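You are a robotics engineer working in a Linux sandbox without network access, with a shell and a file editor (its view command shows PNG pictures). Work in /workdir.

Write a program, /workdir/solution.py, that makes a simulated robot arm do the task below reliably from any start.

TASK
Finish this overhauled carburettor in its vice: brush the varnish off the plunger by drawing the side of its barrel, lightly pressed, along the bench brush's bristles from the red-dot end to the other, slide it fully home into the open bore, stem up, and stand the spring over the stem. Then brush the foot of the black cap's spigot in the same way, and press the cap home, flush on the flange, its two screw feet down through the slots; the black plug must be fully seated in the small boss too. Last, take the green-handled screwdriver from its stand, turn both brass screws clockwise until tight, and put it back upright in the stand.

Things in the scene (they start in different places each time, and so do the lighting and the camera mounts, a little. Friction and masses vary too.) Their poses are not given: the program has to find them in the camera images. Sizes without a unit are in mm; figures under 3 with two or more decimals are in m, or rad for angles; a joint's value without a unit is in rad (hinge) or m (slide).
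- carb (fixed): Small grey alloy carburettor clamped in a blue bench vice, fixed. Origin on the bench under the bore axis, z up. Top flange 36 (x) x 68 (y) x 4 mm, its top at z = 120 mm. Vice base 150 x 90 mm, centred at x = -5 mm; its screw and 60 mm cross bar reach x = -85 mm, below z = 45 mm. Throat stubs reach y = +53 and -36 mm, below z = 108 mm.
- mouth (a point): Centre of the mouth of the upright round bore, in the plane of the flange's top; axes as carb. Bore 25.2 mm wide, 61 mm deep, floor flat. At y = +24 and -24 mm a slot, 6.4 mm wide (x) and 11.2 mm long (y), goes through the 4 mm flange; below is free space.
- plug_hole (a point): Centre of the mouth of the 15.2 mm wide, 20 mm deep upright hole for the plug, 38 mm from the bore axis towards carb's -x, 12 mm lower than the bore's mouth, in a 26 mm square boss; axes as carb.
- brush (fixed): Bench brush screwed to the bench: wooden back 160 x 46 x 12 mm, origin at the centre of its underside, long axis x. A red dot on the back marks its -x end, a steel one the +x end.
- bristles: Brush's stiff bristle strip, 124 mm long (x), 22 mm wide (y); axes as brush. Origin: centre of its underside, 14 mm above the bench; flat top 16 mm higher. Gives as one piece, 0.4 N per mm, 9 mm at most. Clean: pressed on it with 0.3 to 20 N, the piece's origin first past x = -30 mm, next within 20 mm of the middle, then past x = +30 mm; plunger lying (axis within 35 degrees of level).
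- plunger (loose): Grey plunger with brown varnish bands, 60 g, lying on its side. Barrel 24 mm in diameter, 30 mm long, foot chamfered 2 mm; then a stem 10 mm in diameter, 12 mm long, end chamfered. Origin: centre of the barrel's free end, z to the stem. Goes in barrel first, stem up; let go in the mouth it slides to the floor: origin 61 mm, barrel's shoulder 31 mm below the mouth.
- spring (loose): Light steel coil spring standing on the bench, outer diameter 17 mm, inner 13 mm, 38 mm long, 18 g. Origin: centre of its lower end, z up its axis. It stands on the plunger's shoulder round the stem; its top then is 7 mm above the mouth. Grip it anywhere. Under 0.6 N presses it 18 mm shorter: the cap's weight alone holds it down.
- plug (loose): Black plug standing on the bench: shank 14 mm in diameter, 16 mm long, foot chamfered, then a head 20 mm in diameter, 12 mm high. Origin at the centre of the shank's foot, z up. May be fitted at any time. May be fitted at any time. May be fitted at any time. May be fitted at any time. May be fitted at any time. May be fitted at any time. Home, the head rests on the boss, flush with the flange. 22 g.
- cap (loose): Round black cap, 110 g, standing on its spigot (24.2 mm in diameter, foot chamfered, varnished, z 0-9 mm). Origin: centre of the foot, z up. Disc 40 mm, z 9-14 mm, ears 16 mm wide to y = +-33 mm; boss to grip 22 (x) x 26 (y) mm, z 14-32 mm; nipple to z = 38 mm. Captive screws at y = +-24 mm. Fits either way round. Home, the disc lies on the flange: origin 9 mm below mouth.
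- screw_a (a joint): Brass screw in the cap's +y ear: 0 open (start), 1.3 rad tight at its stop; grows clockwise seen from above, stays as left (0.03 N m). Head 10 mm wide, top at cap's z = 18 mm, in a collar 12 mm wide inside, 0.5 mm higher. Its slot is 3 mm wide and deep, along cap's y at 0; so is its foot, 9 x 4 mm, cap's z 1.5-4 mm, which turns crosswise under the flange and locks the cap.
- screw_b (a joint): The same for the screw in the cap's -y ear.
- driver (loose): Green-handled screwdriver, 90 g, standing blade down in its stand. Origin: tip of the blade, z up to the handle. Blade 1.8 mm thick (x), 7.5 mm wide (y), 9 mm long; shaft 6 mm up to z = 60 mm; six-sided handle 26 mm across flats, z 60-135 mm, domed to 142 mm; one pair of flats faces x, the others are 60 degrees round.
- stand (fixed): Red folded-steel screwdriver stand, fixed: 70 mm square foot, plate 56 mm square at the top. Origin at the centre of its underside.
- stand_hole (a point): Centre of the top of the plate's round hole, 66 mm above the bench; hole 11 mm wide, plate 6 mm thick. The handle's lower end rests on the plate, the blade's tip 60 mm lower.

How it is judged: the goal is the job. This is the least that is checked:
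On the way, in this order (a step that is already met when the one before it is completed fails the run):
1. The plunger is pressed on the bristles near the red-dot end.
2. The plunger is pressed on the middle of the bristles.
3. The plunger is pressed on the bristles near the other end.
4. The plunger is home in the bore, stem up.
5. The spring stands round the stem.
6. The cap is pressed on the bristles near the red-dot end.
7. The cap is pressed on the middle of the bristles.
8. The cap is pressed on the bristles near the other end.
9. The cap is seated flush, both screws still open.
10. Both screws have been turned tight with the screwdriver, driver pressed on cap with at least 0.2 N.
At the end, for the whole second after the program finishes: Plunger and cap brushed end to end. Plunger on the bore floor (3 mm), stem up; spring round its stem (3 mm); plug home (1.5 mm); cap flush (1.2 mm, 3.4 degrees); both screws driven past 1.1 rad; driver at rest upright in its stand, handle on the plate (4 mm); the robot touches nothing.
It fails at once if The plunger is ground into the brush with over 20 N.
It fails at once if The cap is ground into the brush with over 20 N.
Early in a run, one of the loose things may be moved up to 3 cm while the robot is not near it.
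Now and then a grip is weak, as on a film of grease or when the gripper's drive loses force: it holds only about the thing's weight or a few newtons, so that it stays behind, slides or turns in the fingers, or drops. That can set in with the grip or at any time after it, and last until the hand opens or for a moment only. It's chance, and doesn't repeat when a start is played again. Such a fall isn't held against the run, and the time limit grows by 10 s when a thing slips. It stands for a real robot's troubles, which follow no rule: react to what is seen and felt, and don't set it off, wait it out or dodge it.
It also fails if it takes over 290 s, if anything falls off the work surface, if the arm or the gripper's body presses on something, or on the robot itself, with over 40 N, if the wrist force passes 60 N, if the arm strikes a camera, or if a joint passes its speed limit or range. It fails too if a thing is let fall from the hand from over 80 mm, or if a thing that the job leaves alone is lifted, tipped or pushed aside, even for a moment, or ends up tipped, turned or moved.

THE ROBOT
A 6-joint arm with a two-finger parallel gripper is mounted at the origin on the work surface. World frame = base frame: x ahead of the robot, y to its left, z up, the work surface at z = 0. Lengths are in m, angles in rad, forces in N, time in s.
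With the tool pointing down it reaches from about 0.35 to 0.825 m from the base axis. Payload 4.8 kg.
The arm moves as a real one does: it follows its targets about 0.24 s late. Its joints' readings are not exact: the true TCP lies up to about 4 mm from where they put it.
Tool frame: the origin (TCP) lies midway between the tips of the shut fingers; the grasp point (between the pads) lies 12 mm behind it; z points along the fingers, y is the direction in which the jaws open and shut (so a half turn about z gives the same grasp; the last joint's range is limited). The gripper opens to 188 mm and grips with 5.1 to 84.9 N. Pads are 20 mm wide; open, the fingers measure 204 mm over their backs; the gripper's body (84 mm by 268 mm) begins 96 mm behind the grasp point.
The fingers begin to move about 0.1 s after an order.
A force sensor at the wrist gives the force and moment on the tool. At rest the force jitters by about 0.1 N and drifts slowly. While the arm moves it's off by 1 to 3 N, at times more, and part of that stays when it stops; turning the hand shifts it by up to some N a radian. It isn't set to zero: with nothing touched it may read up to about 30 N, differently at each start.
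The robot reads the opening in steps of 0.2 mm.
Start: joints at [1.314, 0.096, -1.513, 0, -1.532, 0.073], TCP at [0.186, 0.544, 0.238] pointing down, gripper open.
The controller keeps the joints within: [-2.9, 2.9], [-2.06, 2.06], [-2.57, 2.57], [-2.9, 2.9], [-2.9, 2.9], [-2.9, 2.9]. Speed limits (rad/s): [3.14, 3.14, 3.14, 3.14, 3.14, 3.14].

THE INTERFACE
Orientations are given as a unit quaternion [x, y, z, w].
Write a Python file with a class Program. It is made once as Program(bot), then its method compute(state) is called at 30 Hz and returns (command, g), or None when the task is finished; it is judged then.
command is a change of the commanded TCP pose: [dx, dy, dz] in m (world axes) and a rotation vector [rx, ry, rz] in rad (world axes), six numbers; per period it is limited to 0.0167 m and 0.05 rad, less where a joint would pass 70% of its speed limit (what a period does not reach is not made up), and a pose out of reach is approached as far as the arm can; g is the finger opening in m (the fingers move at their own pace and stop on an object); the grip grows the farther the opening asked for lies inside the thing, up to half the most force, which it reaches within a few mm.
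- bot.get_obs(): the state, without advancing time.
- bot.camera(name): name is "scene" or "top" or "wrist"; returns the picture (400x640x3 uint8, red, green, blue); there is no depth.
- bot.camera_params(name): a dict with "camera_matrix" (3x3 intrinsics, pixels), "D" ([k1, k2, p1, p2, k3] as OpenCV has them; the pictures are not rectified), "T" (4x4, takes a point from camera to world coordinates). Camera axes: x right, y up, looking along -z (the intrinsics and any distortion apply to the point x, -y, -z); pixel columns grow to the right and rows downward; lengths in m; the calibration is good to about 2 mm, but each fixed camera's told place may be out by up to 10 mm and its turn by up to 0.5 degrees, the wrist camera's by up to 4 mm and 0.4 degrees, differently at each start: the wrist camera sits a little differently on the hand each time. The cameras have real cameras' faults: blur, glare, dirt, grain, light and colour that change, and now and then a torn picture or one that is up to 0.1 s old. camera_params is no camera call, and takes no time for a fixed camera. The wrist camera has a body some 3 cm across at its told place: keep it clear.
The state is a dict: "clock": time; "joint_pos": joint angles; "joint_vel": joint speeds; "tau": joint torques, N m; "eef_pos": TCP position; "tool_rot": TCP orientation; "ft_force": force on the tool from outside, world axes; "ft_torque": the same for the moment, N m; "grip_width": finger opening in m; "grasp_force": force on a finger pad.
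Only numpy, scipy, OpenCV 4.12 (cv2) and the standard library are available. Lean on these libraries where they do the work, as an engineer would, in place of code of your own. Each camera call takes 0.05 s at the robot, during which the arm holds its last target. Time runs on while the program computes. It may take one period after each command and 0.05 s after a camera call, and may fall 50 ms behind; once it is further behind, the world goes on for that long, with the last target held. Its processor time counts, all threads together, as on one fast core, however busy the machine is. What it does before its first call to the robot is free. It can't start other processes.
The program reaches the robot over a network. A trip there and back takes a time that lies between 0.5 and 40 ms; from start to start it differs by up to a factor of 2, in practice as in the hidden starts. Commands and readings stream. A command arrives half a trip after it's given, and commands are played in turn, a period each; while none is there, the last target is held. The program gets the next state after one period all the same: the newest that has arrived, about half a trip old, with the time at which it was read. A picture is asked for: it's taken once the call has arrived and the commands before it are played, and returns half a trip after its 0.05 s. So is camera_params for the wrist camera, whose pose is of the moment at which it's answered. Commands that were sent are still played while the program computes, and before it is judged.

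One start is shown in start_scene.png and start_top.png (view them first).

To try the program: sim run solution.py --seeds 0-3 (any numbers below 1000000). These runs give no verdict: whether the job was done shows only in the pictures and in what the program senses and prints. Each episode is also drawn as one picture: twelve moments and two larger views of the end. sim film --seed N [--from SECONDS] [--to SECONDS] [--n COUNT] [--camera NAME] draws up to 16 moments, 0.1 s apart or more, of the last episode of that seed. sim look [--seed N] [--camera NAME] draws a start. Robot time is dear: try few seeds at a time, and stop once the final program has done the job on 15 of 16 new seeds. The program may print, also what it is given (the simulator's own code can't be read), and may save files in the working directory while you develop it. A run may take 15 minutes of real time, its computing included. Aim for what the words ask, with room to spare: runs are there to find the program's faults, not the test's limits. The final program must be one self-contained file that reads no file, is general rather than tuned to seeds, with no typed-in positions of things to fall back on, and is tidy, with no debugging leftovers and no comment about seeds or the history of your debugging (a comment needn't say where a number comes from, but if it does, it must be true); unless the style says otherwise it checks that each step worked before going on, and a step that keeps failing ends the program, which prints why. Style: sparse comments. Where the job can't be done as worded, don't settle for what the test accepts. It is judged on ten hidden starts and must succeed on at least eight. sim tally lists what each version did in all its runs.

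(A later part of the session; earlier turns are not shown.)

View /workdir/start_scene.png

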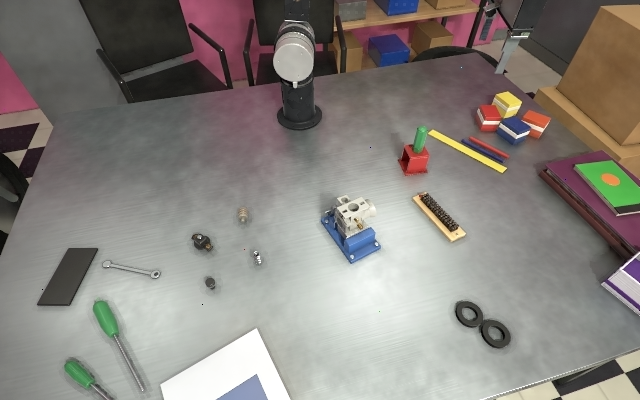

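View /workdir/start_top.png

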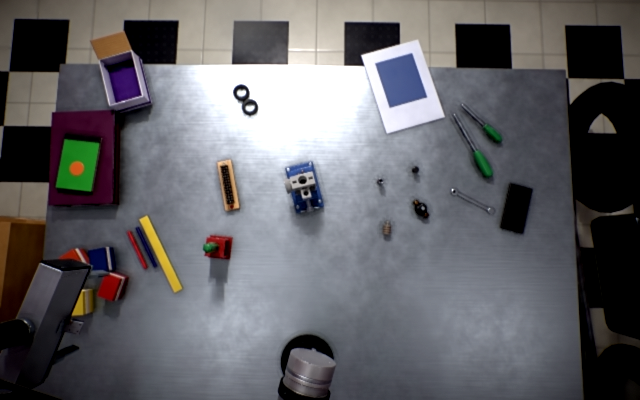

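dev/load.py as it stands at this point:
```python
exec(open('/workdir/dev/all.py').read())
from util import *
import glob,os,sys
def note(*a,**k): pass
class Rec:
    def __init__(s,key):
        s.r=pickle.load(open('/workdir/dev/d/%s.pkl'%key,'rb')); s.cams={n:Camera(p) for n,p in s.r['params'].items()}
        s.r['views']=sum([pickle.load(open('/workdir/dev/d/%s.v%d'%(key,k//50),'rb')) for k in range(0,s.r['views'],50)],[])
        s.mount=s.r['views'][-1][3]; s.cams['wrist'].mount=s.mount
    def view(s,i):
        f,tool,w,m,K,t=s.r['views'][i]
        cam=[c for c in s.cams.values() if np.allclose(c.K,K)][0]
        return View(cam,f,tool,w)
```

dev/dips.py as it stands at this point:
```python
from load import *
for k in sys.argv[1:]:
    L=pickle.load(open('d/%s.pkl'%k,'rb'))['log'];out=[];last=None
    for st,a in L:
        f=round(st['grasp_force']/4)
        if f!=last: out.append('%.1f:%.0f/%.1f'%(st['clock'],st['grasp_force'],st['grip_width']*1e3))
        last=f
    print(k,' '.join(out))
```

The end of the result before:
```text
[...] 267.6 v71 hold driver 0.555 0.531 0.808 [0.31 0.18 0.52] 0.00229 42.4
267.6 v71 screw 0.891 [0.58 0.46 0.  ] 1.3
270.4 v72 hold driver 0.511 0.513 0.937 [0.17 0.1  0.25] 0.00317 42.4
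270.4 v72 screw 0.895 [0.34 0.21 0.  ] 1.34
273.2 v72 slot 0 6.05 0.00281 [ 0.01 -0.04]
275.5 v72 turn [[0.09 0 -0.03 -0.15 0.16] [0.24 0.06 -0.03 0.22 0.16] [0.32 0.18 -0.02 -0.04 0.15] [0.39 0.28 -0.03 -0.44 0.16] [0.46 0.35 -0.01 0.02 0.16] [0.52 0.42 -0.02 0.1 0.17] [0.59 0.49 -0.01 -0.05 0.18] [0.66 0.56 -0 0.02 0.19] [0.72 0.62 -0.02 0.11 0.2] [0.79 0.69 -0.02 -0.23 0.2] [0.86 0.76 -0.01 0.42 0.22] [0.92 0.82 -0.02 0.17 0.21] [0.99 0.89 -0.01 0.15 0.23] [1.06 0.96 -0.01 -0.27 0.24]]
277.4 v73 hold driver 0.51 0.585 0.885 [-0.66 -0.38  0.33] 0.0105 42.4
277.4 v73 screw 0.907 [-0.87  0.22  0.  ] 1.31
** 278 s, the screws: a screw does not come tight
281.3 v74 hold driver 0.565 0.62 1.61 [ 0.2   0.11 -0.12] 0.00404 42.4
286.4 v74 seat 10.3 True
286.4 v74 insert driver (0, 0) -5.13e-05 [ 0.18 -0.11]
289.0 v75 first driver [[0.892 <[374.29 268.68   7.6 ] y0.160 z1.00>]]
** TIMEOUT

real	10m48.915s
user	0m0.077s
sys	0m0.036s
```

```bash
cd /workdir; sim film --seed 3 --from 216 --to 257.7 --n 16; cd dev; grep -E "\*\*|hold|slot|screw |blade|inspect|stem|seat" d/46ed.txt | sed -n 1,48p | cut -c1-170; cat > t13.py <<'E'
from load import *
ims=[];lab=[]
for k,ids in (('6b24',(20,23,24,37,38,47,49,51)),('7014',(15,19,26,27,44,46,48,52)),('46ed',(44,46,48,50,52,53,54,59))):
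    r=Rec(k)
    for i in ids:
        s=([s for s in r.r['show'] if s[0]==i]+[None])[0]
        if s: ims.append(draw(r.view(i),[(globals()[s[1]],s[2])],None if 'DRIVER' in s[1] else 48,320));lab.append(k+' %d'%i)
mont(ims,6,labels=lab)
E
python3 t13.py
```

View /workdir/dev/a.png

```text
picture: /workdir/pics/part_1_3.png
25.8 v12 hold plunger 0.52 0.559 2.42 [ 2.44  0.   -0.31] 0.13 42.4
30.4 v13 hold plunger 0.698 0.708 0.111 [-0.29 -0.    0.51] 5.85e-05 42.4
36.6 v14 hold plunger 0.767 0.771 0.153 [-0.08 -0.    0.35] 9e-05 42.4
40.6 v15 hold plunger 0.662 0.673 0.57 [-0.44 -0.   -0.3 ] 0.0343 42.4
43.7 v15 seat 0 False
47.6 v17 stem 0.726 [-0.77  0.77] [0.67 0.64 0.59 0.55 0.5 0.46 0.43 0.41 0.4 0.4 0.4 0.39 0.41 0.42 0.42 0.42 0.41 0.4 0.36 0.32]
56.0 v20 hold spring 0.333 0.437 1.16 [-1.12 -0.    0.2 ] 0.0491 42.4
58.9 v21 hold spring 0.412 0.454 4.63 [-6.97 -0.    1.3 ] 0.21 42.4
62.0 v21 seat 0 False
65.4 v23 inspect spring [[0.851 [ 0.29  0.02 -2.76]] [0.849 [ 0.32  0.04 -2.35]] [0.399 [-0.28  0.52 13.14]]] -0.00305
73.8 v26 hold cap 0.595 0.605 0.21 [-0.    0.35 -0.42] 0.0132 42.4
78.8 v27 hold cap 0.69 0.716 0.224 [-0.    0.27 -0.95] 0.00212 42.4
85.0 v28 hold cap 0.686 0.683 0.442 [ 0.   -0.21 -0.41] 0.00383 42.4
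88.2 v29 hold cap 0.711 0.74 0.479 [-0.    0.64 -0.16] 0.0217 42.4
92.4 v29 seat 11 True
95.7 v31 inspect cap [[0.769 [ 0.71 -0.3  -0.83]] [0.766 [ 0.71 -0.29 -0.59]] [0.764 [ 0.7  -0.27 -0.37]]] 0.00199
103.5 v34 hold plug 0.692 0.708 0.581 [-2.04 -0.    0.13] 0.0975 42.4
107.1 v35 hold plug 0.618 0.631 0.172 [-0.65 -0.   -0.02] 0.0312 42.4
111.1 v35 seat 11.4 True
114.4 v37 inspect plug [[0.477 [-0.82  0.27 -2.36]] [0.469 [-0.28  0.74  5.01]] [0.455 [-0.03  0.93 11.73]]] 0.00749
122.9 v40 hold driver 0.626 0.609 25.1 [15.1   8.72  2.46] 0.27 42.4
125.0 v41 blade [0.617 0.367 0.181]
128.2 v42 hold driver 0.51 0.562 2.98 [2.2  1.27 3.97] 0.0181 42.4
128.2 v42 screw 0.955 [-0.18  0.52  0.  ] 0.02
133.2 v42 slot 0 5.82 0.00282 [-0.11  0.34]
138.8 v43 hold driver 0.483 0.5 0.875 [-0.5  -0.29  0.13] 0.00904 42.4
138.8 v43 screw 0.959 [-0.25  0.42  0.  ] 1.3
141.4 v44 hold driver 0.534 0.58 0.677 [0.77 0.45 0.03] 0.00477 42.4
141.4 v44 screw 0.961 [-0.39  0.48  0.  ] 1.29
144.3 v44 slot 0 5.44 0.00277 [ 0.05 -0.26]
148.5 v45 hold driver 0.455 0.518 0.897 [-0.59 -0.34  0.13] 0.00968 42.4
148.5 v45 screw 0.948 [-1.48  0.07  0.  ] 1.28
151.1 v46 hold driver 0.549 0.595 0.72 [0.75 0.43 0.06] 0.00431 42.4
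151.1 v46 screw 0.947 [-1.53  0.17  0.  ] 1.3
153.9 v46 slot 0 5.28 0.00279 [ 0.02 -0.05]
158.1 v47 hold driver 0.476 0.515 4.15 [1.99 1.15 3.85] 0.0231 42.4
158.1 v47 screw 0.947 [-1.33 -0.07  0.  ] 1.28
** 158 s, the screws: a screw does not come tight
162.0 v48 hold driver 0.593 0.618 0.386 [0.81 0.47 0.05] 0.00635 42.4
167.2 v48 seat 12 True
176.2 v51 hold driver 0.489 0.577 25 [15.94 -9.2   2.69] 0.276 42.4
178.1 v52 blade [0.333 0.256 0.636]
181.4 v53 hold driver 0.109 0.584 1.82 [ 2.67  1.54 -0.16] 0.0278 42.5
181.4 v53 screw 0.942 [-1.28 -0.1   0.  ] 1.28
183.9 v53 slot 0 6.03 0.00034 [-0.01  0.08]
187.7 v53 slot 0.9 4.77 0.000294 [ 0.84 -0.45]
190.4 v53 slot -0.9 6.16 0.000351 [0.57 0.95]
192.7 v53 slot 1.8 6.77 -0.00207 [ 1.37 -1.57]
```

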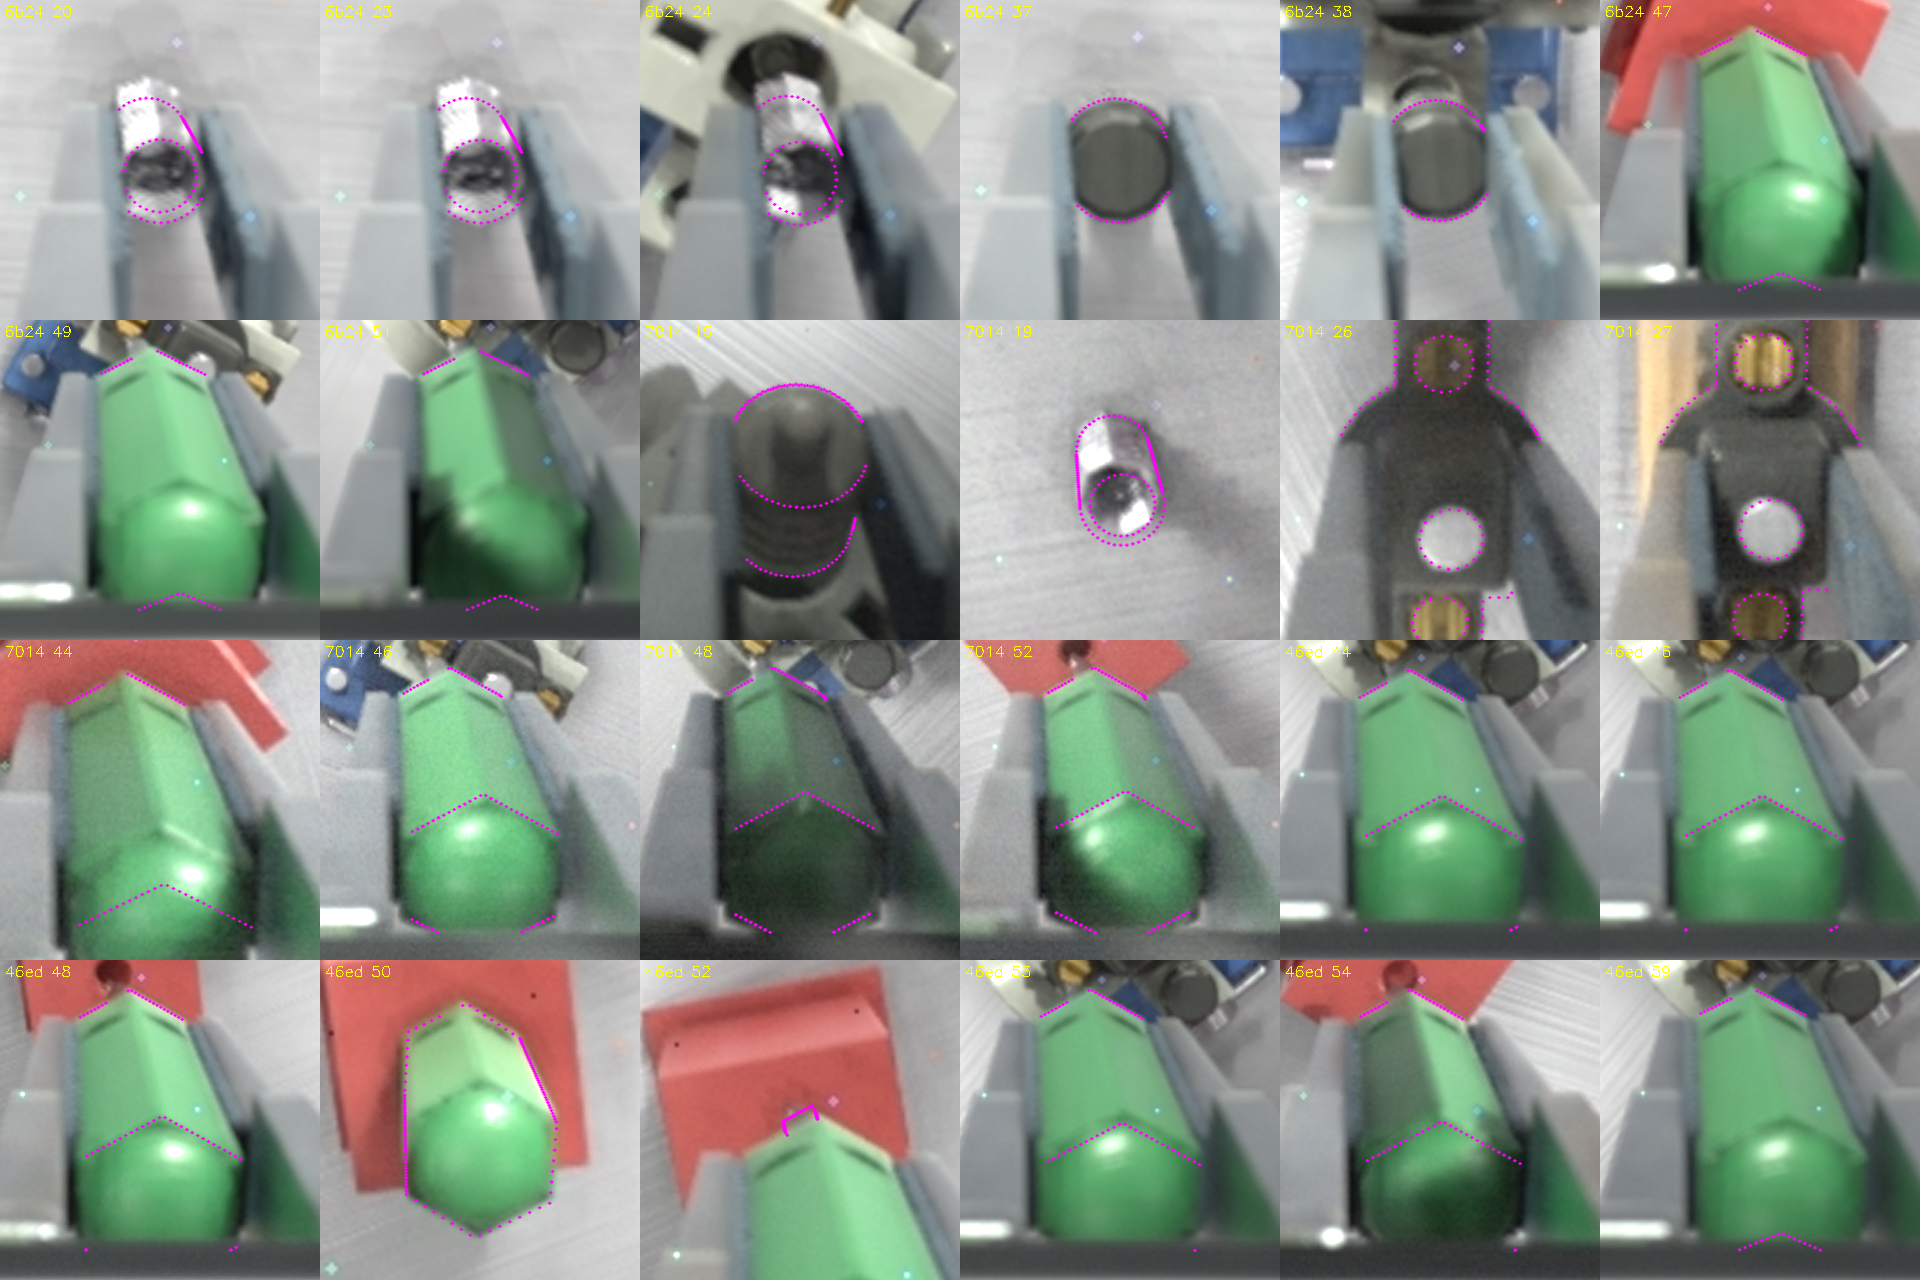

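View /workdir/pics/part_1_3.png

```bash
cd /workdir/dev; python3 dips.py 6b24 46ed 7014; tail -5 d/4c8b.txt | cut -c1-200; grep -E "grip driver|blade|hold driver" d/46ed.txt | sed -n 9,16p
```

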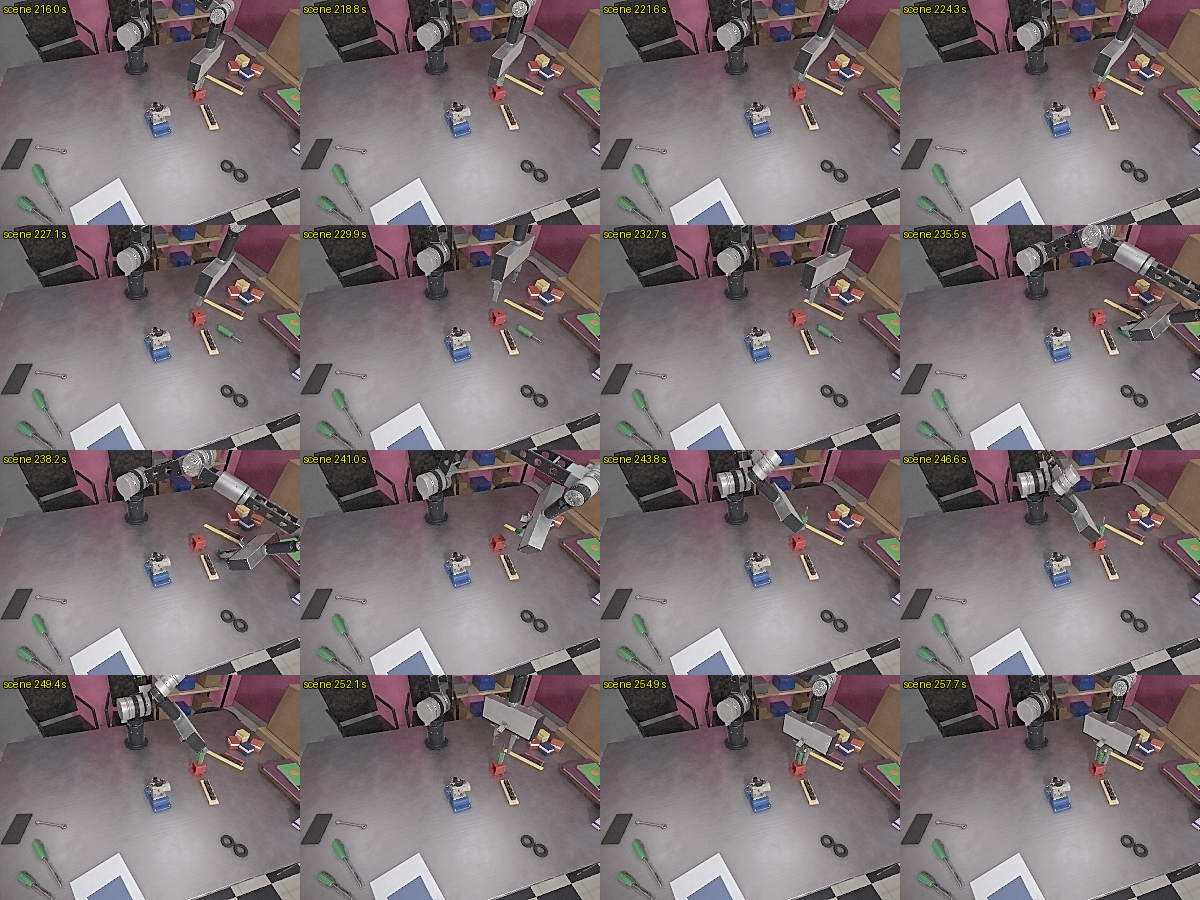

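```text
6b24 0.0:0/188.2 24.9:17/23.4 24.9:42/22.8 43.7:0/24.5 53.9:3/16.2 53.9:42/15.6 57.4:0/17.3 64.1:3/16.2 64.2:42/15.6 71.4:0/17.3 81.6:10/21.7 81.7:42/21.7 101.5:0/23.4 111.4:21/19.4 111.5:42/18.8 113.4:32/18.8 113.5:10/19.4 113.5:3/19.8 113.5:2/19.8 113.5:43/18.6 122.5:0/19.4 128.8:20/19.4 128.8:42/18.8 138.2:0/20.5 148.5:10/26.0 148.5:42/25.7 194.7:0/27.4 202.2:11/26.0 202.2:42/25.7 244.3:0/27.4 251.7:13/26.0 251.8:42/25.7 278.8:0/27.4
46ed 0.0:0/188.2 24.4:19/23.4 24.4:42/22.8 43.8:0/24.5 54.6:2/16.2 54.6:42/15.6 62.1:0/17.3 72.4:11/21.9 72.5:42/21.7 92.6:0/23.4 102.2:21/19.4 102.2:42/18.8 111.3:0/20.5 121.5:11/26.0 121.5:42/25.7 167.3:0/27.4 174.8:32/26.0 174.8:42/26.0 176.7:18/26.0 176.7:9/26.0 176.8:42/25.7 208.6:0/27.4 216.0:11/26.0 216.1:42/25.7 258.8:0/27.4 266.3:21/26.0 266.3:42/25.7
7014 0.0:0/188.2 23.9:19/23.4 24.0:42/23.0 43.4:0/24.7 53.6:30/16.5 53.7:42/15.8 61.2:0/17.7 72.1:10/21.9 72.1:42/21.7 74.2:32/21.7 74.3:13/21.9 74.3:10/21.9 74.4:42/21.5 83.3:0/23.2 90.2:11/21.7 90.2:42/21.7 109.3:0/23.4 119.9:22/19.4 119.9:42/18.8 129.3:0/20.5 139.7:14/26.0 139.7:42/25.7 183.6:0/27.4 191.1:10/26.0 191.1:42/25.7 235.3:0/27.4 242.9:11/26.0 242.9:42/25.7 286.5:0/27.4
246.6 v71 feel -0.509 0.0013 [-0.02  0.11]
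247.9 v71 seat 9.75 False
247.9 v71 insert driver (0, 0) -0.00181 [0.97 1.39]
251.2 v72 first driver [[0.899 <[378.1  269.07   8.16] y0.439 z1.00>]]
252.6 v73 second driver 0.803 <[378.04 268.96   8.16] y0.418 z1.00>
158.1 v47 hold driver 0.476 0.515 4.15 [1.99 1.15 3.85] 0.0231 42.4
162.0 v48 hold driver 0.593 0.618 0.386 [0.81 0.47 0.05] 0.00635 42.4
175.0 v50 grip driver 0.026 42.4 [-0.32  0.    0.04]
176.2 v51 hold driver 0.489 0.577 25 [15.94 -9.2   2.69] 0.276 42.4
178.1 v52 blade [0.333 0.256 0.636]
181.4 v53 hold driver 0.109 0.584 1.82 [ 2.67  1.54 -0.16] 0.0278 42.5
** 198 s, the screws: the blade does not find the slot
201.2 v54 hold driver 0.211 0.584 1.33 [ 2.3   1.33 -0.27] 0.0227 42.4
```

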